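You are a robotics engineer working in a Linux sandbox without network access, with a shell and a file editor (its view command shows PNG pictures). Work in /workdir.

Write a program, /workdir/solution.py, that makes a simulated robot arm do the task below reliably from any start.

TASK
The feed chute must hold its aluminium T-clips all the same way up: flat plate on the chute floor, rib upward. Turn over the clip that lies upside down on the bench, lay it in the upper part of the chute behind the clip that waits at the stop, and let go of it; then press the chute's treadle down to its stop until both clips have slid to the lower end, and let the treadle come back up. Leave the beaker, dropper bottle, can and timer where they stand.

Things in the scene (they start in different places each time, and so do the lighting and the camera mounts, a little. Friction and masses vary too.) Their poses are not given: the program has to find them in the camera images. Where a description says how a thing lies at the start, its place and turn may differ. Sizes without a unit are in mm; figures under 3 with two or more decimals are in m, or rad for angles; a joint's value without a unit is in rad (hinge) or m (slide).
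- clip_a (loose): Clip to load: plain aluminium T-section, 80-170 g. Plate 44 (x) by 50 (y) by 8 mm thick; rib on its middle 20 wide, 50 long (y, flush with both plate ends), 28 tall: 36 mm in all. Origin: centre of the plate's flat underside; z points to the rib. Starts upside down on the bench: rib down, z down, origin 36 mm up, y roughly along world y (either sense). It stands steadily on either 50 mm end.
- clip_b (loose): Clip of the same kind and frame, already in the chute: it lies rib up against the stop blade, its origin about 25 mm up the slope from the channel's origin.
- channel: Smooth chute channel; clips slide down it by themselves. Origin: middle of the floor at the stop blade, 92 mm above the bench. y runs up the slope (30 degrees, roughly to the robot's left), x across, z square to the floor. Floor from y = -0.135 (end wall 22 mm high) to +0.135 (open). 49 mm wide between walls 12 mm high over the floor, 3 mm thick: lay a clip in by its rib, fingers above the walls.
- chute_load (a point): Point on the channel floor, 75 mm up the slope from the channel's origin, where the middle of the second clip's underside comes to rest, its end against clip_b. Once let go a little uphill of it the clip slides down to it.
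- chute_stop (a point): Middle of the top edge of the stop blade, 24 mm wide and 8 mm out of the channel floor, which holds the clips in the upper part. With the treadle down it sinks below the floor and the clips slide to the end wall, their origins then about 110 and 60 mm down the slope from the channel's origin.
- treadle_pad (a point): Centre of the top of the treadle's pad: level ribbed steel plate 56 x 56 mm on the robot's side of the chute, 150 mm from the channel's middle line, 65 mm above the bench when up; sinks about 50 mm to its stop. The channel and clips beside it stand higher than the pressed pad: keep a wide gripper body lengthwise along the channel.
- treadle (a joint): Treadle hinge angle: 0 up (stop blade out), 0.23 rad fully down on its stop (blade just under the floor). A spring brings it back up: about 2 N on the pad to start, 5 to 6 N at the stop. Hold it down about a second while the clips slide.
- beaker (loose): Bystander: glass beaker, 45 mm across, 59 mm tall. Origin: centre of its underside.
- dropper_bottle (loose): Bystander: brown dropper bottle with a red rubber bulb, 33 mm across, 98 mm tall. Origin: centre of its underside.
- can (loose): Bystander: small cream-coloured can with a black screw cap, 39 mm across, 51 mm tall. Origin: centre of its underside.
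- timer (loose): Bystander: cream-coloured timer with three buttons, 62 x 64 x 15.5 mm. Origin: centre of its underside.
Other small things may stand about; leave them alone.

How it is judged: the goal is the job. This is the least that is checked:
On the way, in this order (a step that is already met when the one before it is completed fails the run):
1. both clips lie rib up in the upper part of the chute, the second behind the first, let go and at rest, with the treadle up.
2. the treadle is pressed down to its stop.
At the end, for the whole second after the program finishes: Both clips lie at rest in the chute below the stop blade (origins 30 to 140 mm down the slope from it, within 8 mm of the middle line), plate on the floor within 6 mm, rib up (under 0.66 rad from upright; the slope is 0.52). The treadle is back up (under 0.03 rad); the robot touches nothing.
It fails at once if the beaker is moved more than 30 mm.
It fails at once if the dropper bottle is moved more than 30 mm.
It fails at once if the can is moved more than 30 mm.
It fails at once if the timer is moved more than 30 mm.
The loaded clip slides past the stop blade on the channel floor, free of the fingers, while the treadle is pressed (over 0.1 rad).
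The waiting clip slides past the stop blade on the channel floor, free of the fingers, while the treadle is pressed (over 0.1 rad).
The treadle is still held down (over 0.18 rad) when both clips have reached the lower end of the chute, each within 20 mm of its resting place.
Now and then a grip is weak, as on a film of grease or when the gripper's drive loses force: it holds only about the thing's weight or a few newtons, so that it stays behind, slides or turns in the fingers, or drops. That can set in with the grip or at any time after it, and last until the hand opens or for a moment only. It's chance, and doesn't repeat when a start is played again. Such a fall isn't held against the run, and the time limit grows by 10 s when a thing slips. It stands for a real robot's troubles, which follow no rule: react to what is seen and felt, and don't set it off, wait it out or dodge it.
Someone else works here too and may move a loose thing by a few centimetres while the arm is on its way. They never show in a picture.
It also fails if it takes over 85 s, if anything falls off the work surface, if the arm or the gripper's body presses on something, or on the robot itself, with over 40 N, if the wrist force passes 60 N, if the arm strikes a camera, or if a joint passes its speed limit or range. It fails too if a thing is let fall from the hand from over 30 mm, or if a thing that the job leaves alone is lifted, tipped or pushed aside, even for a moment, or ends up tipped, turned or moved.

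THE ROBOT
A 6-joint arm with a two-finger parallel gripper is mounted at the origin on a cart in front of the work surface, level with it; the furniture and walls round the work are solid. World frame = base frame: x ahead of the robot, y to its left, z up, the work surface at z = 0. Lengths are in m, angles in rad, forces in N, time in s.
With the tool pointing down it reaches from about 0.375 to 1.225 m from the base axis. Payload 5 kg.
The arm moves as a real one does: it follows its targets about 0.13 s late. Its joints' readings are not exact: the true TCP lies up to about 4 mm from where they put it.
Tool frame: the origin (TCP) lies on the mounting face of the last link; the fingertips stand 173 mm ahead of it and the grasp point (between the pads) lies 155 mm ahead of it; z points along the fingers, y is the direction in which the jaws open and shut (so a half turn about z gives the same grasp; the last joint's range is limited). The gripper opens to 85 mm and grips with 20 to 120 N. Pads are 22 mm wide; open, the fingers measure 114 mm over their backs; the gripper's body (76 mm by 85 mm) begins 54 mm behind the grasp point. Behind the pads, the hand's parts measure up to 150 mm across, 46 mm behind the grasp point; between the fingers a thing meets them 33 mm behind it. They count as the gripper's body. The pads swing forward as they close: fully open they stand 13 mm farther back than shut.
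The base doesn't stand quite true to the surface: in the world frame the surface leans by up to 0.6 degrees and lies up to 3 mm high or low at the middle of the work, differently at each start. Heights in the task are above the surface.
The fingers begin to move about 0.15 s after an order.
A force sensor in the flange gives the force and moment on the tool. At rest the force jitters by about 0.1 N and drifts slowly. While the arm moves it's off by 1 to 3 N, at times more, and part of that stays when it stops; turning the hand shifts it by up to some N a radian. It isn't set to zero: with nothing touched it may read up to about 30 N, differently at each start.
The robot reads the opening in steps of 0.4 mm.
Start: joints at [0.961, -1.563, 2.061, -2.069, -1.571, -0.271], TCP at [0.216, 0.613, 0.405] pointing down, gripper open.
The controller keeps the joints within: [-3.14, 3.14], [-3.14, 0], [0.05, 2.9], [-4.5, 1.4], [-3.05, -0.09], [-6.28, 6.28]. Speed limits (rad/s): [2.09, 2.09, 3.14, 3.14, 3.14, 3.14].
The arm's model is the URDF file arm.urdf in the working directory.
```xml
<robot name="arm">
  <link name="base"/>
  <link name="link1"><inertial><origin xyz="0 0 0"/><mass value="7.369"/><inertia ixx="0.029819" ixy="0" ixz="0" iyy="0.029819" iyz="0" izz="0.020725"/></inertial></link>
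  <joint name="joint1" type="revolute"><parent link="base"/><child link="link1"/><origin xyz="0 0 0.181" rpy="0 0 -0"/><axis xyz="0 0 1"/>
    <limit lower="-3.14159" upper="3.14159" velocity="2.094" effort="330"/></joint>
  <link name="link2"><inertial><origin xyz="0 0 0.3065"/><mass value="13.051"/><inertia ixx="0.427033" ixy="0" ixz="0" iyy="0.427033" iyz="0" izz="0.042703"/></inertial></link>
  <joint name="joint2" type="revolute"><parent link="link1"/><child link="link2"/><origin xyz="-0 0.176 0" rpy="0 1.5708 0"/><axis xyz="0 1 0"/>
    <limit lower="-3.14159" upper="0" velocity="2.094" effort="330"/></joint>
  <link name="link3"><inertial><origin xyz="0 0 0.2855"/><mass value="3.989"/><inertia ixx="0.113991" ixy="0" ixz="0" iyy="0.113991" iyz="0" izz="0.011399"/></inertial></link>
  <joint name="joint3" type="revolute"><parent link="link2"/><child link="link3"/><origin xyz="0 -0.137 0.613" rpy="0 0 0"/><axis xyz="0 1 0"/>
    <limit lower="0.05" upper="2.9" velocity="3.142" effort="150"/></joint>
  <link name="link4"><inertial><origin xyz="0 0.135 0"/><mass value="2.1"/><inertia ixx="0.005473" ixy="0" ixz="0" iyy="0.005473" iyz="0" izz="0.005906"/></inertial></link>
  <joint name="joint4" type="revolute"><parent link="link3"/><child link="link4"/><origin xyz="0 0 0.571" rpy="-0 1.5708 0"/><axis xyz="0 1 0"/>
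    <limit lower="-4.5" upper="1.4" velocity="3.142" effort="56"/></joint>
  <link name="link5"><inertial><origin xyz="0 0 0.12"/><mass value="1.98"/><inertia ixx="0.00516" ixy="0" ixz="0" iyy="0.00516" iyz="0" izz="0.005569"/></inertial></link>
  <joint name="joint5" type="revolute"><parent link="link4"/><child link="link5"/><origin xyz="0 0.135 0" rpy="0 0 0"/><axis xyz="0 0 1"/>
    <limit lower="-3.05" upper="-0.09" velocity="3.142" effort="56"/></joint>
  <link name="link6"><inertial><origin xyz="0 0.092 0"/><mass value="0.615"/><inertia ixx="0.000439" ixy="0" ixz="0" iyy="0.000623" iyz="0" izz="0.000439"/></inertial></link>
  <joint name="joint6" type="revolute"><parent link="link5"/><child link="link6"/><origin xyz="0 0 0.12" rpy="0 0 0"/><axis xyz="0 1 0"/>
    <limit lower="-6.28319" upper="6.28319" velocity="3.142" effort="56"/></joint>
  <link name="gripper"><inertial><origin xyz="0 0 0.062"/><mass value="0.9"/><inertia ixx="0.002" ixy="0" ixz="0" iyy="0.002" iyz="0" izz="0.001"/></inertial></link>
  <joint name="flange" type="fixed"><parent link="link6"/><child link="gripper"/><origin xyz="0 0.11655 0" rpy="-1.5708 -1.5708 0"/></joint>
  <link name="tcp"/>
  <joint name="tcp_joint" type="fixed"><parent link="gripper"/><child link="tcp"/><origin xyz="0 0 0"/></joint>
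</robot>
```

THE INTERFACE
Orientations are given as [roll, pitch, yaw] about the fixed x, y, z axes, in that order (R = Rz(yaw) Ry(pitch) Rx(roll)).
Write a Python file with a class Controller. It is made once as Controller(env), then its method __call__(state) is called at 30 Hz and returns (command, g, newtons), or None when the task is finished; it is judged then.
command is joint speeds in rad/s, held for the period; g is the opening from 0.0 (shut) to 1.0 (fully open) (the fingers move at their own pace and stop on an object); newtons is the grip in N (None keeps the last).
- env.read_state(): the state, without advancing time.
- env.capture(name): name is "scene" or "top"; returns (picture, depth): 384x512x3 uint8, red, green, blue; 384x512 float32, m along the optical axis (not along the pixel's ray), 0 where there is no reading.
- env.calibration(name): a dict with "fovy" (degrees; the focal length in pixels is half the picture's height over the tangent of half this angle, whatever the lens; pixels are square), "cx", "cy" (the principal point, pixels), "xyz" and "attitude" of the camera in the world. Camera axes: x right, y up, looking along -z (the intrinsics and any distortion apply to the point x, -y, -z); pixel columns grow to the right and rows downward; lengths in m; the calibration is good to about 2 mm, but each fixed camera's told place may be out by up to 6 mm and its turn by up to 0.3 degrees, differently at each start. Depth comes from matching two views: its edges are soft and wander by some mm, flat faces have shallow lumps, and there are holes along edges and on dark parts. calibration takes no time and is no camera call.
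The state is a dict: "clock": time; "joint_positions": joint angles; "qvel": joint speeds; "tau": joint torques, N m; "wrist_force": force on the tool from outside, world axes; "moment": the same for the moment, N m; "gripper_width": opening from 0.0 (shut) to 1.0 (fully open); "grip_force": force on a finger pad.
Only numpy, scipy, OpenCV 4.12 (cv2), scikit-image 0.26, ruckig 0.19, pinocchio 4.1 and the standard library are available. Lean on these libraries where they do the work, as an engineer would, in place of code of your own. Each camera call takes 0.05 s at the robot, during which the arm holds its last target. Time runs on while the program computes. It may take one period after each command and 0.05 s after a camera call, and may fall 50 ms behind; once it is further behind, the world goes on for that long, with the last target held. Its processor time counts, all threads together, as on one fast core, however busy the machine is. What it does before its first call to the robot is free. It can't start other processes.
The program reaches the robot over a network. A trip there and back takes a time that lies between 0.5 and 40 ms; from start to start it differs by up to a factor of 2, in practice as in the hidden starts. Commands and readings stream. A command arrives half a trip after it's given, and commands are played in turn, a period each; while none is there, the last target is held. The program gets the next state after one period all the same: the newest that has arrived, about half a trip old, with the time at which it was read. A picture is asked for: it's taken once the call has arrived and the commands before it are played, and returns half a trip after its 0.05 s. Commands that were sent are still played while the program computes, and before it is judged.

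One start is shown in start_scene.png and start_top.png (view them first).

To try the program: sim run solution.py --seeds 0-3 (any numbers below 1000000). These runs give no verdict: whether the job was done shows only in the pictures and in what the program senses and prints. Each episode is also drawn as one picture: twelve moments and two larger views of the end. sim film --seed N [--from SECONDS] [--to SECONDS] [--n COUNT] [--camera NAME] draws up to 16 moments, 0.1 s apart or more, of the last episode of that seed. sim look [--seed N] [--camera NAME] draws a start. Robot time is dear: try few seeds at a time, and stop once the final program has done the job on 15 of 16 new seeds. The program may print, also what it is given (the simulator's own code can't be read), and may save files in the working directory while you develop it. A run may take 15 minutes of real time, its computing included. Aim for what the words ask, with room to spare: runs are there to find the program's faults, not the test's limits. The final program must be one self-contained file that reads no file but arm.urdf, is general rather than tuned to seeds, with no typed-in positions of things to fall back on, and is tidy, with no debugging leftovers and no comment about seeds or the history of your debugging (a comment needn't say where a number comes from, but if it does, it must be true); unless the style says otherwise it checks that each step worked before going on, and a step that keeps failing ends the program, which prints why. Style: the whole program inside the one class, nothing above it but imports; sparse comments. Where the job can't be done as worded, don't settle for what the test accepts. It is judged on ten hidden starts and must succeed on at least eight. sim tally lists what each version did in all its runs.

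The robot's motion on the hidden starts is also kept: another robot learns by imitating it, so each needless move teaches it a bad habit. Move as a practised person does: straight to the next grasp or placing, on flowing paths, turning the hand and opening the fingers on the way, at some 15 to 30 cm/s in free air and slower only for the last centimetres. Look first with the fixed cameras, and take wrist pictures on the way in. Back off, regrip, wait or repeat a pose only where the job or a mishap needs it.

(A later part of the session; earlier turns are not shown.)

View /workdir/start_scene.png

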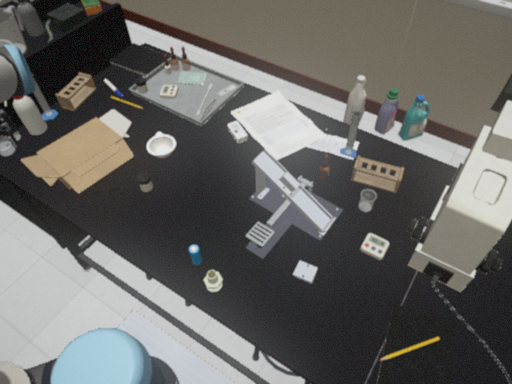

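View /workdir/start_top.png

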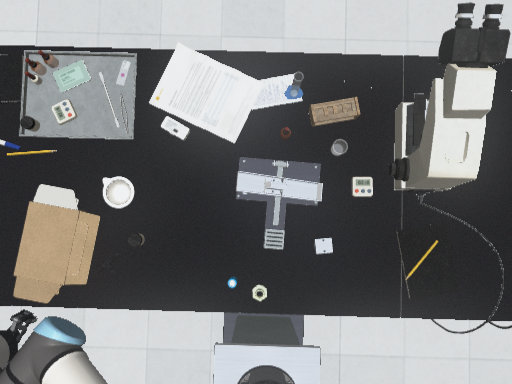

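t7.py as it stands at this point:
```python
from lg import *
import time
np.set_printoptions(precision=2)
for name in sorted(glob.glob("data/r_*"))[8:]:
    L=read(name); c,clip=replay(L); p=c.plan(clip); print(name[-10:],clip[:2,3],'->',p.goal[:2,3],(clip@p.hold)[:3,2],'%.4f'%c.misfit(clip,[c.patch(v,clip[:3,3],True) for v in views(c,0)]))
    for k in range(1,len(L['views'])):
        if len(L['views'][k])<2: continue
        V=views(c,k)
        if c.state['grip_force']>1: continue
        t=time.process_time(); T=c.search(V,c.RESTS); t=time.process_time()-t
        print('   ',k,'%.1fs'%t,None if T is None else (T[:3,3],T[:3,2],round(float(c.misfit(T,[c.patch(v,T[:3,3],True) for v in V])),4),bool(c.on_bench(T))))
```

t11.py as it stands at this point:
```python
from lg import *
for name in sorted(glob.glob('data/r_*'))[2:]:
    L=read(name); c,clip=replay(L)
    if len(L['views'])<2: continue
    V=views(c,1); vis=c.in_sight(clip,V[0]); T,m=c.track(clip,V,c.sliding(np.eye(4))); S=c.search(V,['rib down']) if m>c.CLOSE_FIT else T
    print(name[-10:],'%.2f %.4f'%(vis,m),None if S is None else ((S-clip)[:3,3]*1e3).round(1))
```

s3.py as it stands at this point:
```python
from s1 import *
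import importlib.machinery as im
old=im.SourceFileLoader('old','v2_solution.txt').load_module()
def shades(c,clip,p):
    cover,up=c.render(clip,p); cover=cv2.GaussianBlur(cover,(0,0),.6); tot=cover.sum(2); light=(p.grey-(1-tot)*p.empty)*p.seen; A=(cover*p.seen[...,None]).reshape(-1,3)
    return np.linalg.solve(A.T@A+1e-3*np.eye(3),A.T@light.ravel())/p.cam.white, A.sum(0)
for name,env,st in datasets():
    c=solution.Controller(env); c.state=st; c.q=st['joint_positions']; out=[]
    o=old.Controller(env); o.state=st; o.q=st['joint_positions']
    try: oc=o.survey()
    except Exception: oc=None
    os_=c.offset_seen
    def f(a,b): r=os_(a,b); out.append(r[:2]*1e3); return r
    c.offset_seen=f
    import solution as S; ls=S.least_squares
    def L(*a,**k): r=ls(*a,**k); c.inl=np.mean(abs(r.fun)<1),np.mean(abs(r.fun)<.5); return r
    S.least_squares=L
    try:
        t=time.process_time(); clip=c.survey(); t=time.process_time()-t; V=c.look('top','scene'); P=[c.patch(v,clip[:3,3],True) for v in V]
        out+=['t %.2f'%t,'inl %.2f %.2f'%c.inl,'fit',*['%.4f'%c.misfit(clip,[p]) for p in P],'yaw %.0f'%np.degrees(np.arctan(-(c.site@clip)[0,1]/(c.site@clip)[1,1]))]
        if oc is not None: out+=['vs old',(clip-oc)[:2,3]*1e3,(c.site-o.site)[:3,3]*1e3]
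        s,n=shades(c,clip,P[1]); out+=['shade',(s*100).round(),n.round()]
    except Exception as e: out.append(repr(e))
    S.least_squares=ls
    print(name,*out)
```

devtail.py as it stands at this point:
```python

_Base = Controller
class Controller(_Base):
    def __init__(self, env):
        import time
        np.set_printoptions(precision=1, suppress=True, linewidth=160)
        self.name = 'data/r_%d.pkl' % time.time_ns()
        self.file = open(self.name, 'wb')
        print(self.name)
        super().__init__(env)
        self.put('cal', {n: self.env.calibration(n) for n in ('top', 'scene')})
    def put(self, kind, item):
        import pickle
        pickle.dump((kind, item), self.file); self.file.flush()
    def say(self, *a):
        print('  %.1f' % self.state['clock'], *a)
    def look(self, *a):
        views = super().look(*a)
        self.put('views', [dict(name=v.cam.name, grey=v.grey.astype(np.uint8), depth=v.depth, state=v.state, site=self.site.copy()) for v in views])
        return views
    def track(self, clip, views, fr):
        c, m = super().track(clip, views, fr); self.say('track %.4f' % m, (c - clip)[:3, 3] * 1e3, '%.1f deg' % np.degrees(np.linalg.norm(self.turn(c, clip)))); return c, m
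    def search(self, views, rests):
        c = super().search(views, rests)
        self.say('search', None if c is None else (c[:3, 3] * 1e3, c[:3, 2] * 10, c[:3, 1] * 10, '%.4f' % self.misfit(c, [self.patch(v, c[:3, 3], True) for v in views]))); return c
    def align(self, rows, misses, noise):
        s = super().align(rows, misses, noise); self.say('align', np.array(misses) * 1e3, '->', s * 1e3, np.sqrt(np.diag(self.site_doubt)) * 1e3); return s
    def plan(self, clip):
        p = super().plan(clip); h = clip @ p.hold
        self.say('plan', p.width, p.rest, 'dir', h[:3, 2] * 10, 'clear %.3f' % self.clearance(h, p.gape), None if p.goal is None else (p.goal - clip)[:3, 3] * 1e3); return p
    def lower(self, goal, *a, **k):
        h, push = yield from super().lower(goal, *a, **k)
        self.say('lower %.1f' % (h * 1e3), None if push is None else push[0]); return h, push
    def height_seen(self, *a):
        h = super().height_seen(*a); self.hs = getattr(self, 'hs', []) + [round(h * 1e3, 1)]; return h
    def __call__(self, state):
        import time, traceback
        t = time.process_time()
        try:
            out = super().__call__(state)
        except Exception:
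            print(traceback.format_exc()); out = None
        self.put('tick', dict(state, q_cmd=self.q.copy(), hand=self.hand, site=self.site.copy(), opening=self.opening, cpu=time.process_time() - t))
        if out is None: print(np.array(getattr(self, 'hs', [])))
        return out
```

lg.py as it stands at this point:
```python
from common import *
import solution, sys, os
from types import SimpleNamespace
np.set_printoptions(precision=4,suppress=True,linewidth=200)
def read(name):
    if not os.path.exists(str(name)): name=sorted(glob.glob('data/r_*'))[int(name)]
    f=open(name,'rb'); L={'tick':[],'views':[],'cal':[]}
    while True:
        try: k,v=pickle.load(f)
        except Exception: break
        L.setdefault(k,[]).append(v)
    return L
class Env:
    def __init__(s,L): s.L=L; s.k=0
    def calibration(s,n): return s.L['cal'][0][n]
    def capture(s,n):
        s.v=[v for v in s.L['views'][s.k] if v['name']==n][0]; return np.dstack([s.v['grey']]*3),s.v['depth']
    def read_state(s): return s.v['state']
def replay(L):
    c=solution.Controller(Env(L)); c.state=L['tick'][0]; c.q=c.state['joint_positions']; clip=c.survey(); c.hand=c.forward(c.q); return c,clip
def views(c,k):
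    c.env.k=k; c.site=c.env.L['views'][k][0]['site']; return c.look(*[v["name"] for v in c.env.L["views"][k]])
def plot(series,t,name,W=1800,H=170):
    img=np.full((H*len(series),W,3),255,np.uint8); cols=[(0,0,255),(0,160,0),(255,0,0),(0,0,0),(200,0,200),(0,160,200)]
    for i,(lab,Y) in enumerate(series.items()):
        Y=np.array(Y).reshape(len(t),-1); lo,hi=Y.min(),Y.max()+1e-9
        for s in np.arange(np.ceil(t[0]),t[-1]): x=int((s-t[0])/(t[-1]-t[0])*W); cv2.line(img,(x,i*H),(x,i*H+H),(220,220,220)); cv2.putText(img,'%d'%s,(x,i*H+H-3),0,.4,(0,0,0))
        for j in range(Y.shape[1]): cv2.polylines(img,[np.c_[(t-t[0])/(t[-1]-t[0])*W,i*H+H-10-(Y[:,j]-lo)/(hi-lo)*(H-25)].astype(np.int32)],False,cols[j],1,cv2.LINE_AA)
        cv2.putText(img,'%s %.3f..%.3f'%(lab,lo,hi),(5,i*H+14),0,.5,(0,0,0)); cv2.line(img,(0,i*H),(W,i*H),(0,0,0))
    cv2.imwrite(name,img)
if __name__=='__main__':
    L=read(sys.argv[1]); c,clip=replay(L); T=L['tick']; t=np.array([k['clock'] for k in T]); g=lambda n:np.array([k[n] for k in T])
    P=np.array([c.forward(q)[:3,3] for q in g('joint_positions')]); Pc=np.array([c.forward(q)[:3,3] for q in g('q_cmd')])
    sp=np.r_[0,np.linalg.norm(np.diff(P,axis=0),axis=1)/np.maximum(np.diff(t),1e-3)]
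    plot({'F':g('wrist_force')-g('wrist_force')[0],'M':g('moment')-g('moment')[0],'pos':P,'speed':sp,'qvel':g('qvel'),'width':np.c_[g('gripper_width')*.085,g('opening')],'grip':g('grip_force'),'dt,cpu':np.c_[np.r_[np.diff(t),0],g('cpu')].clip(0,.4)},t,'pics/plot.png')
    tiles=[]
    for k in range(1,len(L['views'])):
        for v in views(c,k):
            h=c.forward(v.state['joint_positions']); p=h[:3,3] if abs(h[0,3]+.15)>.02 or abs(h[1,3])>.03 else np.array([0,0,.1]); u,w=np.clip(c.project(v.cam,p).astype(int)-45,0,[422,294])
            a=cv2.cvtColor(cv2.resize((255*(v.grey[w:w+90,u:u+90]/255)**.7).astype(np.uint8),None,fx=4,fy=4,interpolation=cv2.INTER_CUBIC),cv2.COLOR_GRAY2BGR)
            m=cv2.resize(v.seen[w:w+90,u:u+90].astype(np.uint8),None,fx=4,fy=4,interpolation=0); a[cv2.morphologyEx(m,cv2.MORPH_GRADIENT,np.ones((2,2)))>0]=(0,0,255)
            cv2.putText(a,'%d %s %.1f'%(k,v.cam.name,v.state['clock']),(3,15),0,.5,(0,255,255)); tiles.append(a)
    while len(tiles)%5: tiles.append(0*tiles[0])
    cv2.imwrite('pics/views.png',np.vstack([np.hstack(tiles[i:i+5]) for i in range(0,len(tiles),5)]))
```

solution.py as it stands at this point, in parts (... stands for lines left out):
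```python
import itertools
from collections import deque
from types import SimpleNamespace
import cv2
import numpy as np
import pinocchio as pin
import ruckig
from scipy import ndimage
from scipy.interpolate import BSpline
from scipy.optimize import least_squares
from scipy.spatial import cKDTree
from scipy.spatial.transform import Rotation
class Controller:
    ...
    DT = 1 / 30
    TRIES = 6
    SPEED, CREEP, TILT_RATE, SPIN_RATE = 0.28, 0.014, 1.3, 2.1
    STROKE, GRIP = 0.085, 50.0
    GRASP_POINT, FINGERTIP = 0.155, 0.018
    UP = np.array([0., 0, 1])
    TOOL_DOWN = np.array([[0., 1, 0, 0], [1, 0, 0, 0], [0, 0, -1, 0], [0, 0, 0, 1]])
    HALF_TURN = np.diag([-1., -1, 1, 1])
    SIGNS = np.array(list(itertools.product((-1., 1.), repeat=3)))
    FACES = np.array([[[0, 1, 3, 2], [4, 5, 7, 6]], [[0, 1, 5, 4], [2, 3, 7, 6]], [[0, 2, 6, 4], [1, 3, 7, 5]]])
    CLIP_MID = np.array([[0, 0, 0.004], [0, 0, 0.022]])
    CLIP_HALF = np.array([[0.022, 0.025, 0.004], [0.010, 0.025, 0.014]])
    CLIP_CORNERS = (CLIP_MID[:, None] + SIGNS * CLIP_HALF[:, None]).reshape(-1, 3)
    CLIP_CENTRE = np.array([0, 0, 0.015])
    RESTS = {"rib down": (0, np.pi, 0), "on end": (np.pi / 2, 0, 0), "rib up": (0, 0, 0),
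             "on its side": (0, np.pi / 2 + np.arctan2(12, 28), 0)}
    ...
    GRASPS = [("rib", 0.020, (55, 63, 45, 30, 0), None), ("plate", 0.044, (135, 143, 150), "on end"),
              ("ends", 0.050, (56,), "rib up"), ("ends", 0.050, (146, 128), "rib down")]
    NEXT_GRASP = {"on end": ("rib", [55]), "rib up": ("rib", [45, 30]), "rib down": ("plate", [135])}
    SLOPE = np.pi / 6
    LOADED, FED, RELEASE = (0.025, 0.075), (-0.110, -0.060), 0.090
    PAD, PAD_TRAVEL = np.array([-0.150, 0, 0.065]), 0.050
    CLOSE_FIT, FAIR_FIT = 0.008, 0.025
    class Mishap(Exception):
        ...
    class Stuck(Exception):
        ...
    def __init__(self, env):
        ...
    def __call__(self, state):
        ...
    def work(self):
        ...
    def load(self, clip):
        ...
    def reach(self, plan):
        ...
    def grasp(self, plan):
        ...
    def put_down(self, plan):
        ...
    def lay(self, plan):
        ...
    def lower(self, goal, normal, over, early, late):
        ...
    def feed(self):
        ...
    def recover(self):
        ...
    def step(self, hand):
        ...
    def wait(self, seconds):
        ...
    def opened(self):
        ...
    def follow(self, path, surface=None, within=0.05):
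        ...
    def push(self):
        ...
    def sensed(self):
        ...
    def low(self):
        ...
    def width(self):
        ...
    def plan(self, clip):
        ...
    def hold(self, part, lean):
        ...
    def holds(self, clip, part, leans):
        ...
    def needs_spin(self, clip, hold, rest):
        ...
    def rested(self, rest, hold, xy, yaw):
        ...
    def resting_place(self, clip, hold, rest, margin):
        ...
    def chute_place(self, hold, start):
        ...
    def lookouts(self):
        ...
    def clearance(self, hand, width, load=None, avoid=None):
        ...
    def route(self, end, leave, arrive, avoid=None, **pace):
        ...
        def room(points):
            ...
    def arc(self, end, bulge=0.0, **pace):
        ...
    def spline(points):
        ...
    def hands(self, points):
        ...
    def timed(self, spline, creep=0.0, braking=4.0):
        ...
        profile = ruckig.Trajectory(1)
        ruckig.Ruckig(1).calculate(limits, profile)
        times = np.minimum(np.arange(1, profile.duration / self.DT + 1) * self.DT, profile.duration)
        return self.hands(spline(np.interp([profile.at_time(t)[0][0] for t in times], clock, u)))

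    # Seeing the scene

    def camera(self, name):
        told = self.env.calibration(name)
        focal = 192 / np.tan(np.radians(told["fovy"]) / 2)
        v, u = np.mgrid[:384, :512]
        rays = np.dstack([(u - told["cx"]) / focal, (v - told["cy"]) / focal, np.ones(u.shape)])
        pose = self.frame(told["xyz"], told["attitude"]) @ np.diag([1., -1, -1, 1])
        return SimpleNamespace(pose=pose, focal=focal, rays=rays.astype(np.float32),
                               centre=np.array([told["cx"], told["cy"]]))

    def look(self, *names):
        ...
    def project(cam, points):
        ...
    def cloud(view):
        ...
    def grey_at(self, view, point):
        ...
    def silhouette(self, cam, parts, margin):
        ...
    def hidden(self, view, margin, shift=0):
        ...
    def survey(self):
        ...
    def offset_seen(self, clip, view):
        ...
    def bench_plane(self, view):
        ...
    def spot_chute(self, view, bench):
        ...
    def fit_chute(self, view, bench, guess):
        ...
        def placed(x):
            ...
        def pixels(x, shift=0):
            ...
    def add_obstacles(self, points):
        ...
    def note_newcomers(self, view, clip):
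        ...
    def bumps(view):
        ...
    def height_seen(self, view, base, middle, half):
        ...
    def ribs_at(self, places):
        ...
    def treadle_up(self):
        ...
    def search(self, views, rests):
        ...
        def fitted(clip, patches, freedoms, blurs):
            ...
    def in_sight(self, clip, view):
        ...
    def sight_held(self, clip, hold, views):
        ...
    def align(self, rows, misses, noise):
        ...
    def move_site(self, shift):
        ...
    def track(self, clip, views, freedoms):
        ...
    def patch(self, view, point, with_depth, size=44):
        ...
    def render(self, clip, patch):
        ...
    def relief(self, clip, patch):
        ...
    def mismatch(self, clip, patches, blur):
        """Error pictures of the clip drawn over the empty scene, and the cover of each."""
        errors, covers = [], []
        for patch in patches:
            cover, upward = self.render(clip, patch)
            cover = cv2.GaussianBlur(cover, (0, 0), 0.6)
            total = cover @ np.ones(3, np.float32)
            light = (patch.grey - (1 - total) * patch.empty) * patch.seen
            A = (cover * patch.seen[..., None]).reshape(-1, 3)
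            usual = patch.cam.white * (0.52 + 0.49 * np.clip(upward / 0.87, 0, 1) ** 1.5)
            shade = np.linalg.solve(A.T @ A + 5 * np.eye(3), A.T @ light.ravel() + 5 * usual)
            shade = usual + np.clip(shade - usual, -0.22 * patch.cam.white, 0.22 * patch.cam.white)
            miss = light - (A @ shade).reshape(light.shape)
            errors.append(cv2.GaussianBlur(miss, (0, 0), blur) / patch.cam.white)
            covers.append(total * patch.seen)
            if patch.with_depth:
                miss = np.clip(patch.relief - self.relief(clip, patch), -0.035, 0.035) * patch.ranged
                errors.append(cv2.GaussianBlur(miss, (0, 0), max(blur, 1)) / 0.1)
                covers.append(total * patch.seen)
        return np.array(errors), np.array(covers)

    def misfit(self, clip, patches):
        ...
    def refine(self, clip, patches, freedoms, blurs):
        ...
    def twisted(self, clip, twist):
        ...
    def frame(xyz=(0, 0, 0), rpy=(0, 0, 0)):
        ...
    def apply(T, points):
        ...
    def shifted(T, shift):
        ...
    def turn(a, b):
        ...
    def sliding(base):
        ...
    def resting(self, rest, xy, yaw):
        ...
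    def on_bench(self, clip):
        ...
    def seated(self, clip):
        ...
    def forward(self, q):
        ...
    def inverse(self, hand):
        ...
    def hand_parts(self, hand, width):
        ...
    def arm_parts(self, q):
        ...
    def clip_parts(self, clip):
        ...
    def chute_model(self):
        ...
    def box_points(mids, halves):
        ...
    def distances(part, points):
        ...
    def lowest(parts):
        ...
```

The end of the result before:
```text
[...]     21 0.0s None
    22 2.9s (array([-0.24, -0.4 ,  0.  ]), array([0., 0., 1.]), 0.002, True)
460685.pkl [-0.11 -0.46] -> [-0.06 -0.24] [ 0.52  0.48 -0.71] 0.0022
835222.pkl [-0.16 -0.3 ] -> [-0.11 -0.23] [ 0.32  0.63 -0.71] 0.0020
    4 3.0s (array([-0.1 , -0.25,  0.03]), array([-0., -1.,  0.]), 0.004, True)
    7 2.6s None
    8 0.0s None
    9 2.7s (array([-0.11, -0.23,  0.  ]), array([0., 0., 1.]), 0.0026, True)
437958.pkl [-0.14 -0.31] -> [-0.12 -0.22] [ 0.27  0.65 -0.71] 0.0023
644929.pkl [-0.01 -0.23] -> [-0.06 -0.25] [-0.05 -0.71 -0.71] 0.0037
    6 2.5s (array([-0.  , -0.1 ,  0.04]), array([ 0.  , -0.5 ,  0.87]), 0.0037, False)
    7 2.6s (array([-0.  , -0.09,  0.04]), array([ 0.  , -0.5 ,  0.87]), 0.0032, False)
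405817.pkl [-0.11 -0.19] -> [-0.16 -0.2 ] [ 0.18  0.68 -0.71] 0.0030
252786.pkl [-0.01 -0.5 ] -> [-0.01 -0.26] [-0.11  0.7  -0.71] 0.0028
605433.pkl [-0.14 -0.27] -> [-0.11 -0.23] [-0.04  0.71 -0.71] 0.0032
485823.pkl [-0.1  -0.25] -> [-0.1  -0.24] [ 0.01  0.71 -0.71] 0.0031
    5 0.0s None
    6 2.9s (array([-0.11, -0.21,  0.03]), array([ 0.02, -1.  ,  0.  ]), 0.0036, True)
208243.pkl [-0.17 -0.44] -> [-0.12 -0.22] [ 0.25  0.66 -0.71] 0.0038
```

```bash
cd /workdir && python3 - <<'E'
s=open('solution.py').read()
old='''            shade = usual + np.clip(shade - usual, -0.22 * patch.cam.white, 0.22 * patch.cam.white)
'''
new='''            leeway = 0.22 * patch.cam.white
            shade = np.clip(shade, usual - leeway, np.maximum(usual + leeway, 0.95 * patch.cam.white))
'''
assert old in s
s=s.replace(old,new)
s=s.replace('''        return SimpleNamespace(pose=pose, focal=focal, rays=rays.astype(np.float32),
                               centre=np.array([told["cx"], told["cy"]]))''','''        centre = np.array([told["cx"], told["cy"]])
        return SimpleNamespace(pose=pose, focal=focal, centre=centre, rays=rays.astype(np.float32))''')
open('solution.py','w').write(s)
d=open('devtail.py').read()
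d=d.replace("    def put(self, kind","    def camera(self, name):\n        cam = super().camera(name); cam.name = name; return cam\n    def put(self, kind")
open('devtail.py','w').write(d)
l=open('lg.py').read()
l=l.replace("def read(name):","_cam=solution.Controller.camera\ndef _named(s,n):\n    c=_cam(s,n); c.name=n; return c\nsolution.Controller.camera=_named\ndef read(name):",1)
open('lg.py','w').write(l)
E
(OMP_NUM_THREADS=1 python3 t7.py > /tmp/t7.txt 2>&1 &  OMP_NUM_THREADS=1 python3 t11.py > /tmp/t11.txt 2>&1 & OMP_NUM_THREADS=1 python3 s3.py > /tmp/s3.txt 2>&1; wait); cat /tmp/t7.txt /tmp/t11.txt; cut -c1-90 /tmp/s3.txt
```

```text
455701.pkl [-0.09 -0.41] -> [-0.09 -0.25] [-0.32  0.39 -0.87] 0.0047
    3 0.0s None
    4 2.7s (array([-0.09, -0.41,  0.04]), array([ 0.,  0., -1.]), 0.0034, True)
    9 2.6s (array([-0.07, -0.37,  0.  ]), array([0., 0., 1.]), 0.0023, True)
566860.pkl [ 0.01 -0.5 ] -> [ 0.06 -0.24] [ 0.17  0.69 -0.71] 0.0040
    3 2.9s (array([ 0.  , -0.53,  0.04]), array([-0.,  0., -1.]), 0.0036, True)
    5 2.7s (array([ 0.  , -0.47,  0.02]), array([-0.4 , -0.92,  0.  ]), 0.0044, True)
048383.pkl [-0.27 -0.47] -> [-0.14 -0.2 ] [ 0.4   0.58 -0.71] 0.0026
    4 0.0s None
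    5 2.4s (array([-0.26, -0.43,  0.03]), array([ 0., -1.,  0.]), 0.0035, True)
    8 0.0s None
    9 2.7s (array([-0.25, -0.41,  0.  ]), array([0., 0., 1.]), 0.003, True)
    12 2.9s (array([-0.24, -0.41,  0.  ]), array([0., 0., 1.]), 0.0052, True)
    16 2.9s (array([-0.24, -0.4 ,  0.02]), array([-0.65, -0.65, -0.39]), 0.0018, True)
    21 0.0s None
    22 2.9s (array([-0.24, -0.4 ,  0.  ]), array([0., 0., 1.]), 0.002, True)
460685.pkl [-0.11 -0.46] -> [-0.06 -0.24] [ 0.52  0.48 -0.71] 0.0022
835222.pkl [-0.16 -0.3 ] -> [-0.11 -0.23] [ 0.32  0.63 -0.71] 0.0020
    4 2.9s (array([-0.1 , -0.25,  0.03]), array([-0.01, -1.  ,  0.  ]), 0.004, True)
    7 2.7s None
    8 0.0s None
    9 3.0s (array([-0.11, -0.23,  0.  ]), array([0., 0., 1.]), 0.0026, True)
437958.pkl [-0.14 -0.31] -> [-0.12 -0.22] [ 0.27  0.65 -0.71] 0.0023
644929.pkl [-0.01 -0.23] -> [-0.06 -0.25] [-0.05 -0.71 -0.71] 0.0038
    6 2.5s (array([-0.  , -0.1 ,  0.04]), array([ 0.  , -0.5 ,  0.87]), 0.0038, False)
    7 2.6s (array([-0.  , -0.09,  0.04]), array([ 0.  , -0.5 ,  0.87]), 0.0033, False)
405817.pkl [-0.11 -0.19] -> [-0.16 -0.2 ] [ 0.18  0.68 -0.71] 0.0030
252786.pkl [-0.01 -0.5 ] -> [-0.01 -0.26] [-0.11  0.7  -0.71] 0.0028
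605433.pkl [-0.14 -0.27] -> [-0.11 -0.23] [-0.04  0.71 -0.71] 0.0032
485823.pkl [-0.1  -0.25] -> [-0.1  -0.24] [ 0.01  0.71 -0.71] 0.0031
    5 0.0s None
    6 2.9s (array([-0.11, -0.21,  0.03]), array([ 0.02, -1.  ,  0.  ]), 0.0036, True)
208243.pkl [-0.17 -0.44] -> [-0.12 -0.22] [ 0.24  0.66 -0.71] 0.0039
929005.pkl 0.91 0.0020 [-0.2  0.   0. ]
208327.pkl 0.90 0.0434 [-12.1  21.7   0. ]
789095.pkl 0.94 0.0029 [17.9 -6.   0. ]
505238.pkl 0.91 0.0021 [-0.2 -0.3  0. ]
637547.pkl 0.97 0.0027 [ 0.2 -0.3  0. ]
805929.pkl 0.97 0.0027 [ 0.2 -0.3  0. ]
455701.pkl 0.72 0.0030 [ 0.5 -0.1  0. ]
566860.pkl 1.00 0.0027 [-0.2  0.   0. ]
048383.pkl 1.00 0.0026 [10.3 11.5  0. ]
460685.pkl 0.70 0.0094 [-20.1  -8.5   0. ]
835222.pkl 1.00 0.0023 [-0.1 -0.2  0. ]
644929.pkl 1.00 0.0029 [-0.2 -0.   0. ]
405817.pkl 1.00 0.0033 [-0.2  0.1  0. ]
252786.pkl 1.00 0.0031 [-0.1  0.2  0. ]
605433.pkl 1.00 0.0038 [ 0.2 -0.1  0. ]
485823.pkl 1.00 0.0667 [-15.2 -28.6   0. ]
208243.pkl 1.00 0.0033 [ -1.9 -16.7   0. ]
p0 [-6.6 -2.9] t 0.76 inl 0.97 0.89 fit 0.0029 0.0016 yaw -27 vs old [-0.8 -0.3] [ 1.1 -0.
p1 [-6.2  5. ] t 0.92 inl 0.92 0.79 fit 0.0025 0.0016 yaw -12 vs old [-0.5 -0.2] [1.3 0.2 
p2 [-0.   4.7] t 0.89 inl 0.99 0.96 fit 0.0047 0.0019 yaw -8 vs old [ 0.5 -0.2] [ 1.  -0.7
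p3 [ 8.3 -7.3] t 0.83 inl 0.94 0.90 fit 0.0024 0.0026 yaw 26 vs old [-1.   0.3] [ 1.3 -0. 
p4 [-1.9 -6.9] t 0.95 inl 0.98 0.94 fit 0.0034 0.0026 yaw 10 vs old [-0.3  0.1] [ 1.7 -0.2
p5 [ 0.3 -1.4] t 0.95 inl 0.97 0.93 fit 0.0036 0.0021 yaw -28 vs old [-1.   0.2] [ 2.2 -0.
p6 [-5.8  0.3] t 0.92 inl 0.97 0.88 fit 0.0036 0.0021 yaw 0 shade [ 80.  66. 100.] [ 38.  
p7 [0.3 0.7] t 0.87 inl 0.99 0.92 fit 0.0031 0.0041 yaw 20 shade [100. 185. 101.] [ 61.   
p8 [-2.4 -5.3] t 0.80 inl 0.96 0.93 fit 0.0029 0.0035 yaw 16 vs old [-0.7 -0.1] [ 1.1 -0.2
p9 [1.5 1.7] t 0.65 inl 0.90 0.84 fit 0.0031 0.0027 yaw -26 vs old [-0.1  0. ] [ 0.7 -0.1 
p10 [-6.7  2.3] t 0.87 inl 0.97 0.96 fit 0.0040 0.0034 yaw 31 vs old [-1.4  0.1] [1.  0.7 
p11 [4.1 5.4] t 0.92 inl 0.92 0.90 fit 0.0030 0.0022 yaw 10 vs old [-0.5 -0.1] [-0.2  0.6 
p12 [-5.3 -3. ] t 1.04 inl 0.92 0.91 fit 0.0043 0.0026 yaw 4 vs old [-0.9  0.3] [ 0.9 -0.2
p13 [  3.7 -10.3] t 0.96 inl 0.99 0.94 fit 0.0031 0.0019 yaw -52 vs old [0.1 1.4] [ 0.8 -1
p14 [-7.5 -4.4] t 0.87 inl 1.00 0.95 fit 0.0060 0.0032 yaw 15 vs old [-3.9  3.8] [ 1.6 -1.
p15 [-4.9 -1.9] t 0.90 inl 0.94 0.89 fit 0.0028 0.0029 yaw 18 vs old [-0.4 -0.4] [ 1.7  0.
p16 [7.6 1.3] t 0.81 inl 0.96 0.93 fit 0.0036 0.0017 yaw -29 vs old [-0.8  0.2] [ 1.2 -0.4
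p17 [-2.1  4. ] t 0.96 inl 0.93 0.81 fit 0.0031 0.0029 yaw 33 vs old [-0.9  0.9] [ 0.8 -0.
p18 [-5.7 -6.4] t 0.88 inl 0.98 0.94 fit 0.0039 0.0018 yaw -10 vs old [-1.   2.4] [ 2.2 -1
p19 [-3.6 -4.6] t 1.01 inl 1.00 0.99 fit 0.0049 0.0037 yaw 16 vs old [-0.6  0.7] [ 0.7 -0.
p20 [-3.5 -1. ] t 0.90 inl 0.99 0.97 fit 0.0030 0.0023 yaw -20 vs old [-0.5 -1.1] [ 1.2  0
p21 [  0.5 -14.2] t 0.94 inl 0.96 0.94 fit 0.0037 0.0025 yaw -0 vs old [-0.9  1.3] [-0.3 -
p22 [3.  2.2] t 0.92 inl 0.94 0.81 fit 0.0037 0.0026 yaw -13 vs old [-0.1  1.8] [ 0.7 -1.3
p23 [8.2 0.3] t 0.87 inl 0.96 0.83 fit 0.0043 0.0034 yaw 47 vs old [-1.1  0.1] [1.  0.2 0.
644291 [-6.5 -3. ] t 0.80 inl 0.98 0.88 fit 0.0046 0.0014 yaw -27 vs old [-1.  -0.3] [ 1.1
208327 [0.2 4.7] t 0.83 inl 0.99 0.96 fit 0.0041 0.0022 yaw -8 vs old [ 0.4 -0.2] [ 1.1 -0
789095 [-6.4  5.3] t 0.94 inl 0.92 0.77 fit 0.0036 0.0031 yaw -12 vs old [-0.3 -0.3] [1.1 
505238 [ 0.1 -1.7] t 0.94 inl 0.97 0.93 fit 0.0032 0.0018 yaw -28 vs old [-0.9  0.5] [ 2.2
637547 [-1.8 -6.9] t 1.02 inl 0.98 0.95 fit 0.0053 0.0028 yaw 10 vs old [-0.4 -0. ] [ 1.7 
455701 [3.7 6.5] t 0.85 inl 0.96 0.92 fit 0.0043 0.0050 yaw 36 vs old [-0.3  1.1] [ 1. -1.
566860 [-2.1  1.4] t 0.92 inl 0.99 0.96 fit 0.0053 0.0030 yaw -20 vs old [-0.7  0.8] [-0.6
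048383 [ 4.4 -1.9] t 0.84 inl 0.93 0.90 fit 0.0042 0.0016 yaw -28 vs old [-0.6 -0.7] [ 0.9
460685 [-4.7  3.2] t 0.83 inl 0.97 0.91 fit 0.0026 0.0020 yaw -41 vs old [-0.8  1.1] [ 2.1
835222 [0.5 0.2] t 0.81 inl 0.91 0.82 fit 0.0024 0.0018 yaw -35 vs old [-1.  -0.6] [ 1.1  
644929 [3.2 1.4] t 0.80 inl 0.92 0.88 fit 0.0040 0.0036 yaw -15 vs old [-0.3  0.2] [ 1.1 -
405817 [ 1.7 -0.3] t 0.92 inl 0.95 0.89 fit 0.0044 0.0018 yaw -7 vs old [-0.6  0.2] [0.9 0
252786 [ 1.4 -6.9] t 0.75 inl 1.00 0.99 fit 0.0039 0.0021 yaw 1 vs old [-0.5 -0. ] [ 1.8 -
605433 [-1.1 -4. ] t 1.04 inl 0.97 0.90 fit 0.0040 0.0027 yaw -7 vs old [-0.9  0.2] [ 0.8 
485823 [-8.4 -4.1] t 0.79 inl 0.94 0.91 fit 0.0036 0.0026 yaw -6 vs old [-0.9  0.3] [ 0.8 
208243 [ -4.4 -13.2] t 0.87 inl 0.92 0.88 fit 0.0053 0.0029 yaw -12 vs old [-1.3 -1.2] [ 1
```

```bash
cd /workdir && cat > t13.py <<'E'
from lg import *
np.set_printoptions(precision=3)
L=read([n for n in glob.glob('data/r_*') if '048383' in n][0]); c,clip=replay(L)
ref=c.refine
def r(a,b,f,bl):
    o=ref(a,b,f,bl); print(o[:3,3]*1e3,o[:3,2],o[:3,1],'%.4f'%c.misfit(o,b)); return o
c.refine=r
for k in (9,12):
    print(k); V=views(c,k); T=c.search(V,c.RESTS); print('=>',T[:3,1])
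E
OMP_NUM_THREADS=1 python3 t13.py
```

```text
9
[-257.729 -409.858   36.   ] [-0.  0. -1.] [-0.365 -0.931  0.   ] 0.0589
[-256.524 -410.198   36.   ] [-0. -0. -1.] [ 0.928 -0.373  0.   ] 0.0693
[-256.477 -410.003   36.   ] [-0.  0. -1.] [-0.671 -0.741  0.   ] 0.0636
[-256.565 -410.453   36.   ] [-0. -0. -1.] [ 0.771 -0.637  0.   ] 0.0695
[-268.376 -415.525   25.   ] [0.835 0.55  0.   ] [-0. -0.  1.] 0.1046
[-248.94  -421.344   25.   ] [-0.568  0.823  0.   ] [ 0. -0.  1.] 0.1076
[-245.404 -417.757   25.   ] [-0.749  0.662  0.   ] [0. 0. 1.] 0.1128
[-251.423 -396.205   25.   ] [-0.396 -0.918  0.   ] [-0.  0.  1.] 0.0983
[-253.908 -411.566    0.   ] [0. 0. 1.] [0.016 1.    0.   ] 0.0030
[-253.409 -411.963    0.   ] [0. 0. 1.] [-1.    0.02  0.  ] 0.0523
[-268.768 -411.07    23.373] [ 0.919 -0.012 -0.394] [0.013 1.    0.   ] 0.0133
[-254.68  -425.458   23.373] [ 0.035  0.918 -0.394] [-0.999  0.039  0.   ] 0.0502
[-239.908 -411.172   23.373] [-0.919 -0.007 -0.394] [ 0.007 -1.     0.   ] 0.0275
[-254.033 -397.514   23.373] [ 0.026 -0.919 -0.394] [1.    0.028 0.   ] 0.0466
=> [0.016 1.    0.   ]
12
[-254.714 -414.148   36.   ] [ 0.  0. -1.] [-0.996  0.091  0.   ] 0.0394
[-253.067 -411.928   36.   ] [-0.  0. -1.] [-0.07  -0.998  0.   ] 0.0357
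[-246.007 -413.051   36.   ] [-0.  0. -1.] [-0.953 -0.304  0.   ] 0.0633
[-250.232 -412.184   36.   ] [-0. -0. -1.] [ 0.208 -0.978  0.   ] 0.0476
[-253.575 -399.826   25.   ] [ 0.17  -0.985  0.   ] [-0.  0.  1.] 0.0621
[-263.147 -417.014   25.   ] [0.995 0.097 0.   ] [-0. -0.  1.] 0.0833
[-250.811 -433.512   25.   ] [0.022 1.    0.   ] [-0. -0.  1.] 0.0644
[-235.437 -416.22    25.   ] [-0.997  0.078  0.   ] [ 0. -0.  1.] 0.0796
[-247.504 -415.419    0.   ] [0. 0. 1.] [-0.79   0.613  0.   ] 0.0379
[-242.943 -412.437    0.   ] [0. 0. 1.] [-0.091 -0.996  0.   ] 0.0052
[-258.13  -412.747   23.373] [ 0.919  0.005 -0.394] [-0.006  1.     0.   ] 0.0122
[-245.363 -429.871   23.373] [ 0.053  0.918 -0.394] [-0.998  0.057  0.   ] 0.0396
[-255.94  -427.906   23.373] [ 0.431  0.812 -0.394] [-0.883  0.469  0.   ] 0.0370
[-230.308 -414.769   23.373] [-0.902  0.174 -0.394] [-0.19  -0.982  0.   ] 0.0418
=> [-0.091 -0.996  0.   ]
```

```bash
cd /workdir && cat solution.py devtail.py > dev.py && sim run dev.py --seeds 204-205
```

```text
seed 204: ran (19.81 s, 0.16 s of it while the program computed)
  peaks (forces smoothed over 0.04 s; joint_speed as a share of its limit): {'wrist_N': 15.99, 'joint_speed': 0.56}
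  printed:
    data/r_1799223236877090034.pkl
      0.1 search (array([-114.7, -214.4,   36. ]), array([  0.,   0., -10.]), array([-1.1,  9.9,  0. ]), '0.0050')
      0.1 track 0.0019 [4.1 0.2 0. ] 0.0 deg
      0.1 plan 0.044 on end dir [-0.8  7.  -7.1] clear 0.040 [-25.  15. -11.]
      3.4 track 0.0038 [ 0.  -0.2  0. ] 0.8 deg
      4.7 track 0.0036 [-0.4 -0.2  0. ] 0.0 deg
      4.7 track 0.0041 [0.4 0.1 0. ] 0.0 deg
      4.7 align [0.1] -> [0.1 0.  0. ] [0.9 4.  4. ]
      6.8 lower 8.6 [-2.9  0.9 21.9]
      7.0 track 0.0029 [ 1.1 -6.1  0. ] 0.0 deg
      7.0 track 0.0028 [0. 0. 0.] 0.0 deg
      7.0 align [-0.8] -> [-0.6  1.5 -0. ] [0.6 3.6 4. ]
      7.0 track 0.0023 [-0.  -0.3 -0.5] 1.0 deg
      7.0 align [1.9 8.4] -> [-0.3  5.7  1.3] [0.7 0.8 0.8]
      7.0 plan 0.02 None dir [-0.   5.7 -8.2] clear 0.040 None
      9.2 track 0.0026 [0.1 0.8 0. ] 0.0 deg
      9.2 track 0.0026 [-0. -0.  0.] 0.0 deg
      9.2 align [0.1] -> [ 0. -0.  0.] [0.6 0.9 0.9]
      13.0 lower -0.4 [-2.8 -7.1 12.3]
    Done: both clips lie at the lower end and the treadle is up.
    [38.9 33.2  1.5 -3.2  0.9 -2.3 36.6 30.1 48.2 50.1]
seed 205: ran (26.65 s, 0.92 s of it while the program computed)
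  peaks (forces smoothed over 0.04 s; joint_speed as a share of its limit): {'wrist_N': 14.39, 'joint_speed': 0.57}; upsets: ['clip_a was moved 21 mm at 2.8 s']
  printed:
    data/r_1799223236877490080.pkl
      0.1 search (array([ -56.3, -208.8,   36. ]), array([  0.,   0., -10.]), array([-4.7,  8.8,  0. ]), '0.0031')
      0.1 track 0.0053 [0.4 0.7 0. ] 0.0 deg
      0.1 plan 0.044 on end dir [-2.8  5.3 -8. ] clear 0.027 [  0. -35. -11.]
      3.6 track 0.0267 [ -2.5 -19.8   0. ] 15.6 deg
      3.6 search (array([ -55.9, -230. ,   36. ]), array([ -0.,  -0., -10.]), array([ 4.7, -8.8,  0. ]), '0.0016')
      3.6 plan 0.044 on end dir [-2.4  4.4 -8.7] clear 0.027 [-50. -60. -11.]
      5.3 track 0.0028 [-1.4 -0.3  0. ] 0.0 deg
      5.3 track 0.0027 [-0.  -0.1  0. ] 0.0 deg
      5.3 align [1.6] -> [1.4 0.8 0. ] [2.  3.6 4. ]
      8.3 lower -1.7 [-1.9  1.8 15.4]
      8.4 track 0.0017 [-0.9 -0.9  0. ] 0.0 deg
      8.4 track 0.0017 [-0.  0.  0.] 0.0 deg
      8.4 align [1.1] -> [ 1.  -1.6  0. ] [0.7 1.8 4. ]
      8.4 track 0.0015 [-0.  -0.5 -0.3] 1.0 deg
      8.4 align [-0.9  2.3] -> [-0.2  1.2 -1. ] [0.7 0.8 0.8]
      8.4 plan 0.02 None dir [ 0.   5.7 -8.2] clear 0.040 None
      10.8 track 0.0016 [0.6 0.9 0. ] 0.0 deg
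      10.8 track 0.0016 [0. 0. 0.] 0.0 deg
      10.8 align [-0.5] -> [-0.3 -0.  -0. ] [0.6 0.9 0.9]
    11.5 s: the clip slipped out of the fingers
      12.1 search None
      13.2 search (array([-100.6, -287.8,   25. ]), array([  0.1, -10. ,   0. ]), array([-0.,  0., 10.]), '0.0035')
      13.2 plan 0.02 None dir [-0.1  5.7 -8.2] clear 0.040 None
      14.4 track 0.0022 [ 0.6 -0.3  0. ] 0.8 deg
      15.7 track 0.0016 [0.1 0.1 0. ] 0.0 deg
      15.7 track 0.0016 [-0. -0.  0.] 0.0 deg
      15.7 align [-0.] -> [-0.  0. -0.] [0.6 1.  1. ]
      19.8 lower -2.0 [-1.3 -7.5 13.1]
    Done: both clips lie at the lower end and the treadle is up.
    [31.  34.2  1.7 -1.9 -7.   1.2 28.9 30.3 48.9 46.1]
seed 204 drawn, picture: /workdir/pics/film_59_204.png
seed 205 drawn, picture: /workdir/pics/film_59_205.png
2 run
```

View /workdir/pics/film_59_205.png

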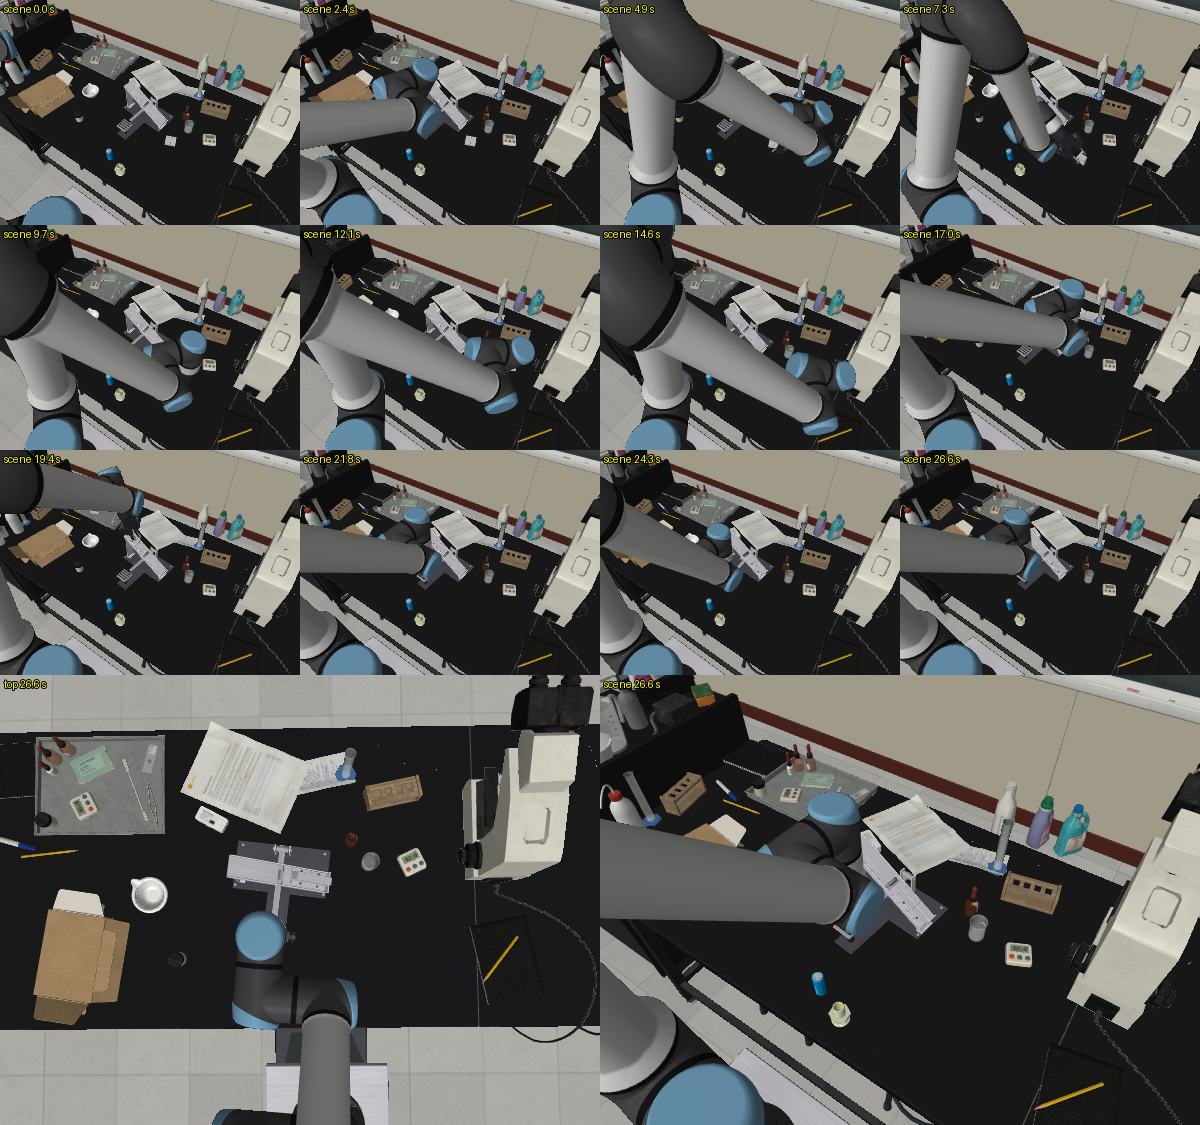

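```bash
cd /workdir && awk 'length>120' solution.py; md5sum solution.py; sim run solution.py --seeds 400-403
```

```text
cbce6bc1dd010a6eb7f5d6b6a7d20cec  solution.py
seed 400: ran (21.09 s, 0.24 s of it while the program computed)
  peaks (forces smoothed over 0.04 s; joint_speed as a share of its limit): {'wrist_N': 14.95, 'joint_speed': 0.59}
  printed:
    Done: both clips lie at the lower end and the treadle is up.
seed 401: ran (20.89 s, 0.24 s of it while the program computed)
  peaks (forces smoothed over 0.04 s; joint_speed as a share of its limit): {'wrist_N': 16.84, 'joint_speed': 0.6}; upsets: ['clip_a was moved 19 mm at 3.1 s']
  printed:
    Done: both clips lie at the lower end and the treadle is up.
seed 402: ran (21.12 s, 0.17 s of it while the program computed)
  peaks (forces smoothed over 0.04 s; joint_speed as a share of its limit): {'wrist_N': 21.82, 'joint_speed': 0.57}; upsets: ['clip_a was moved 20 mm at 2.7 s']
  printed:
    Done: both clips lie at the lower end and the treadle is up.
seed 403: ran (21.6 s, 0.29 s of it while the program computed)
  peaks (forces smoothed over 0.04 s; joint_speed as a share of its limit): {'wrist_N': 14.28, 'joint_speed': 0.59}; upsets: ['clip_a was moved 28 mm at 3.3 s']
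  printed:
    Done: both clips lie at the lower end and the treadle is up.
seed 400 drawn, picture: /workdir/pics/film_63_400.png
seed 401 drawn, picture: /workdir/pics/film_63_401.png
seed 402 drawn, picture: /workdir/pics/film_63_402.png
seed 403 drawn, picture: /workdir/pics/film_63_403.png
4 run
```

```bash
cd /workdir && sim run solution.py --seeds 404-407
```

```text
seed 404: ran (29.57 s, 0.96 s of it while the program computed)
  peaks (forces smoothed over 0.04 s; joint_speed as a share of its limit): {'wrist_N': 16.92, 'joint_speed': 0.59}; upsets: ['clip_a was moved 27 mm at 2.9 s']
  printed:
    6.4 s: the fingers didn't close squarely on the clip
    Done: both clips lie at the lower end and the treadle is up.
seed 405: ran (21.21 s, 0.23 s of it while the program computed)
  peaks (forces smoothed over 0.04 s; joint_speed as a share of its limit): {'wrist_N': 15.64, 'joint_speed': 0.6}
  printed:
    Done: both clips lie at the lower end and the treadle is up.
seed 406: ran (20.71 s, 0.23 s of it while the program computed)
  peaks (forces smoothed over 0.04 s; joint_speed as a share of its limit): {'wrist_N': 16.38, 'joint_speed': 0.58}
  printed:
    Done: both clips lie at the lower end and the treadle is up.
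seed 407: ran (20.52 s, 0.24 s of it while the program computed)
  peaks (forces smoothed over 0.04 s; joint_speed as a share of its limit): {'wrist_N': 19.23, 'joint_speed': 0.59}
  printed:
    Done: both clips lie at the lower end and the treadle is up.
seed 404 drawn, picture: /workdir/pics/film_67_404.png
seed 405 drawn, picture: /workdir/pics/film_67_405.png
seed 406 drawn, picture: /workdir/pics/film_67_406.png
seed 407 drawn, picture: /workdir/pics/film_67_407.png
4 run
```

```bash
cd /workdir && sim film --seed 404 --from 2.6 --to 8.6 --n 16 --camera top; sim tally | tail -30
```

```text
picture: /workdir/pics/part_3_404.png
versions 1-9: 17 runs
version 10, devB.py: 1 runs, on seeds 8; peak wrist force 29 N, highest fall 3 mm, largest shift of a thing to be left alone 0 mm
version 11, devC.py: 1 runs, on seeds 9; peak wrist force 2 N, highest fall 0 mm, largest shift of a thing to be left alone 0 mm
version 12, devB.py: 1 runs, on seeds 10; peak wrist force 15 N, highest fall 9 mm, largest shift of a thing to be left alone 0 mm
version 13, devC.py: 1 runs, on seeds 5; peak wrist force 2 N, highest fall 0 mm, largest shift of a thing to be left alone 0 mm
version 14, devC.py: 1 runs, on seeds 11; peak wrist force 14 N, highest fall 10 mm, largest shift of a thing to be left alone 0 mm
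version 15, dev.py: 4 runs, on seeds 12-15; peak wrist force 23 N, highest fall 11 mm, largest shift of a thing to be left alone 0 mm
version 16, solution.py: 4 runs, on seeds 100-103; peak wrist force 18 N, highest fall 10 mm, largest shift of a thing to be left alone 0 mm
version 17, dev.py: 1 runs, on seeds 103; peak wrist force 13 N, highest fall 10 mm, largest shift of a thing to be left alone 0 mm
version 18, solution.py: 8 runs, on seeds 200-207; peak wrist force 29 N, highest fall 10 mm, largest shift of a thing to be left alone 0 mm
version 19, probe.py: 18 runs, on seeds 204-205,300-315; peak wrist force 0 N, highest fall 0 mm, largest shift of a thing to be left alone 0 mm
version 20, dev.py: 2 runs, on seeds 204-205; peak wrist force 16 N, highest fall 10 mm, largest shift of a thing to be left alone 0 mm
version 21, solution.py as it stands: 8 runs, on seeds 400-407; peak wrist force 22 N, highest fall 10 mm, largest shift of a thing to be left alone 0 mm
```

View /workdir/pics/part_3_404.png

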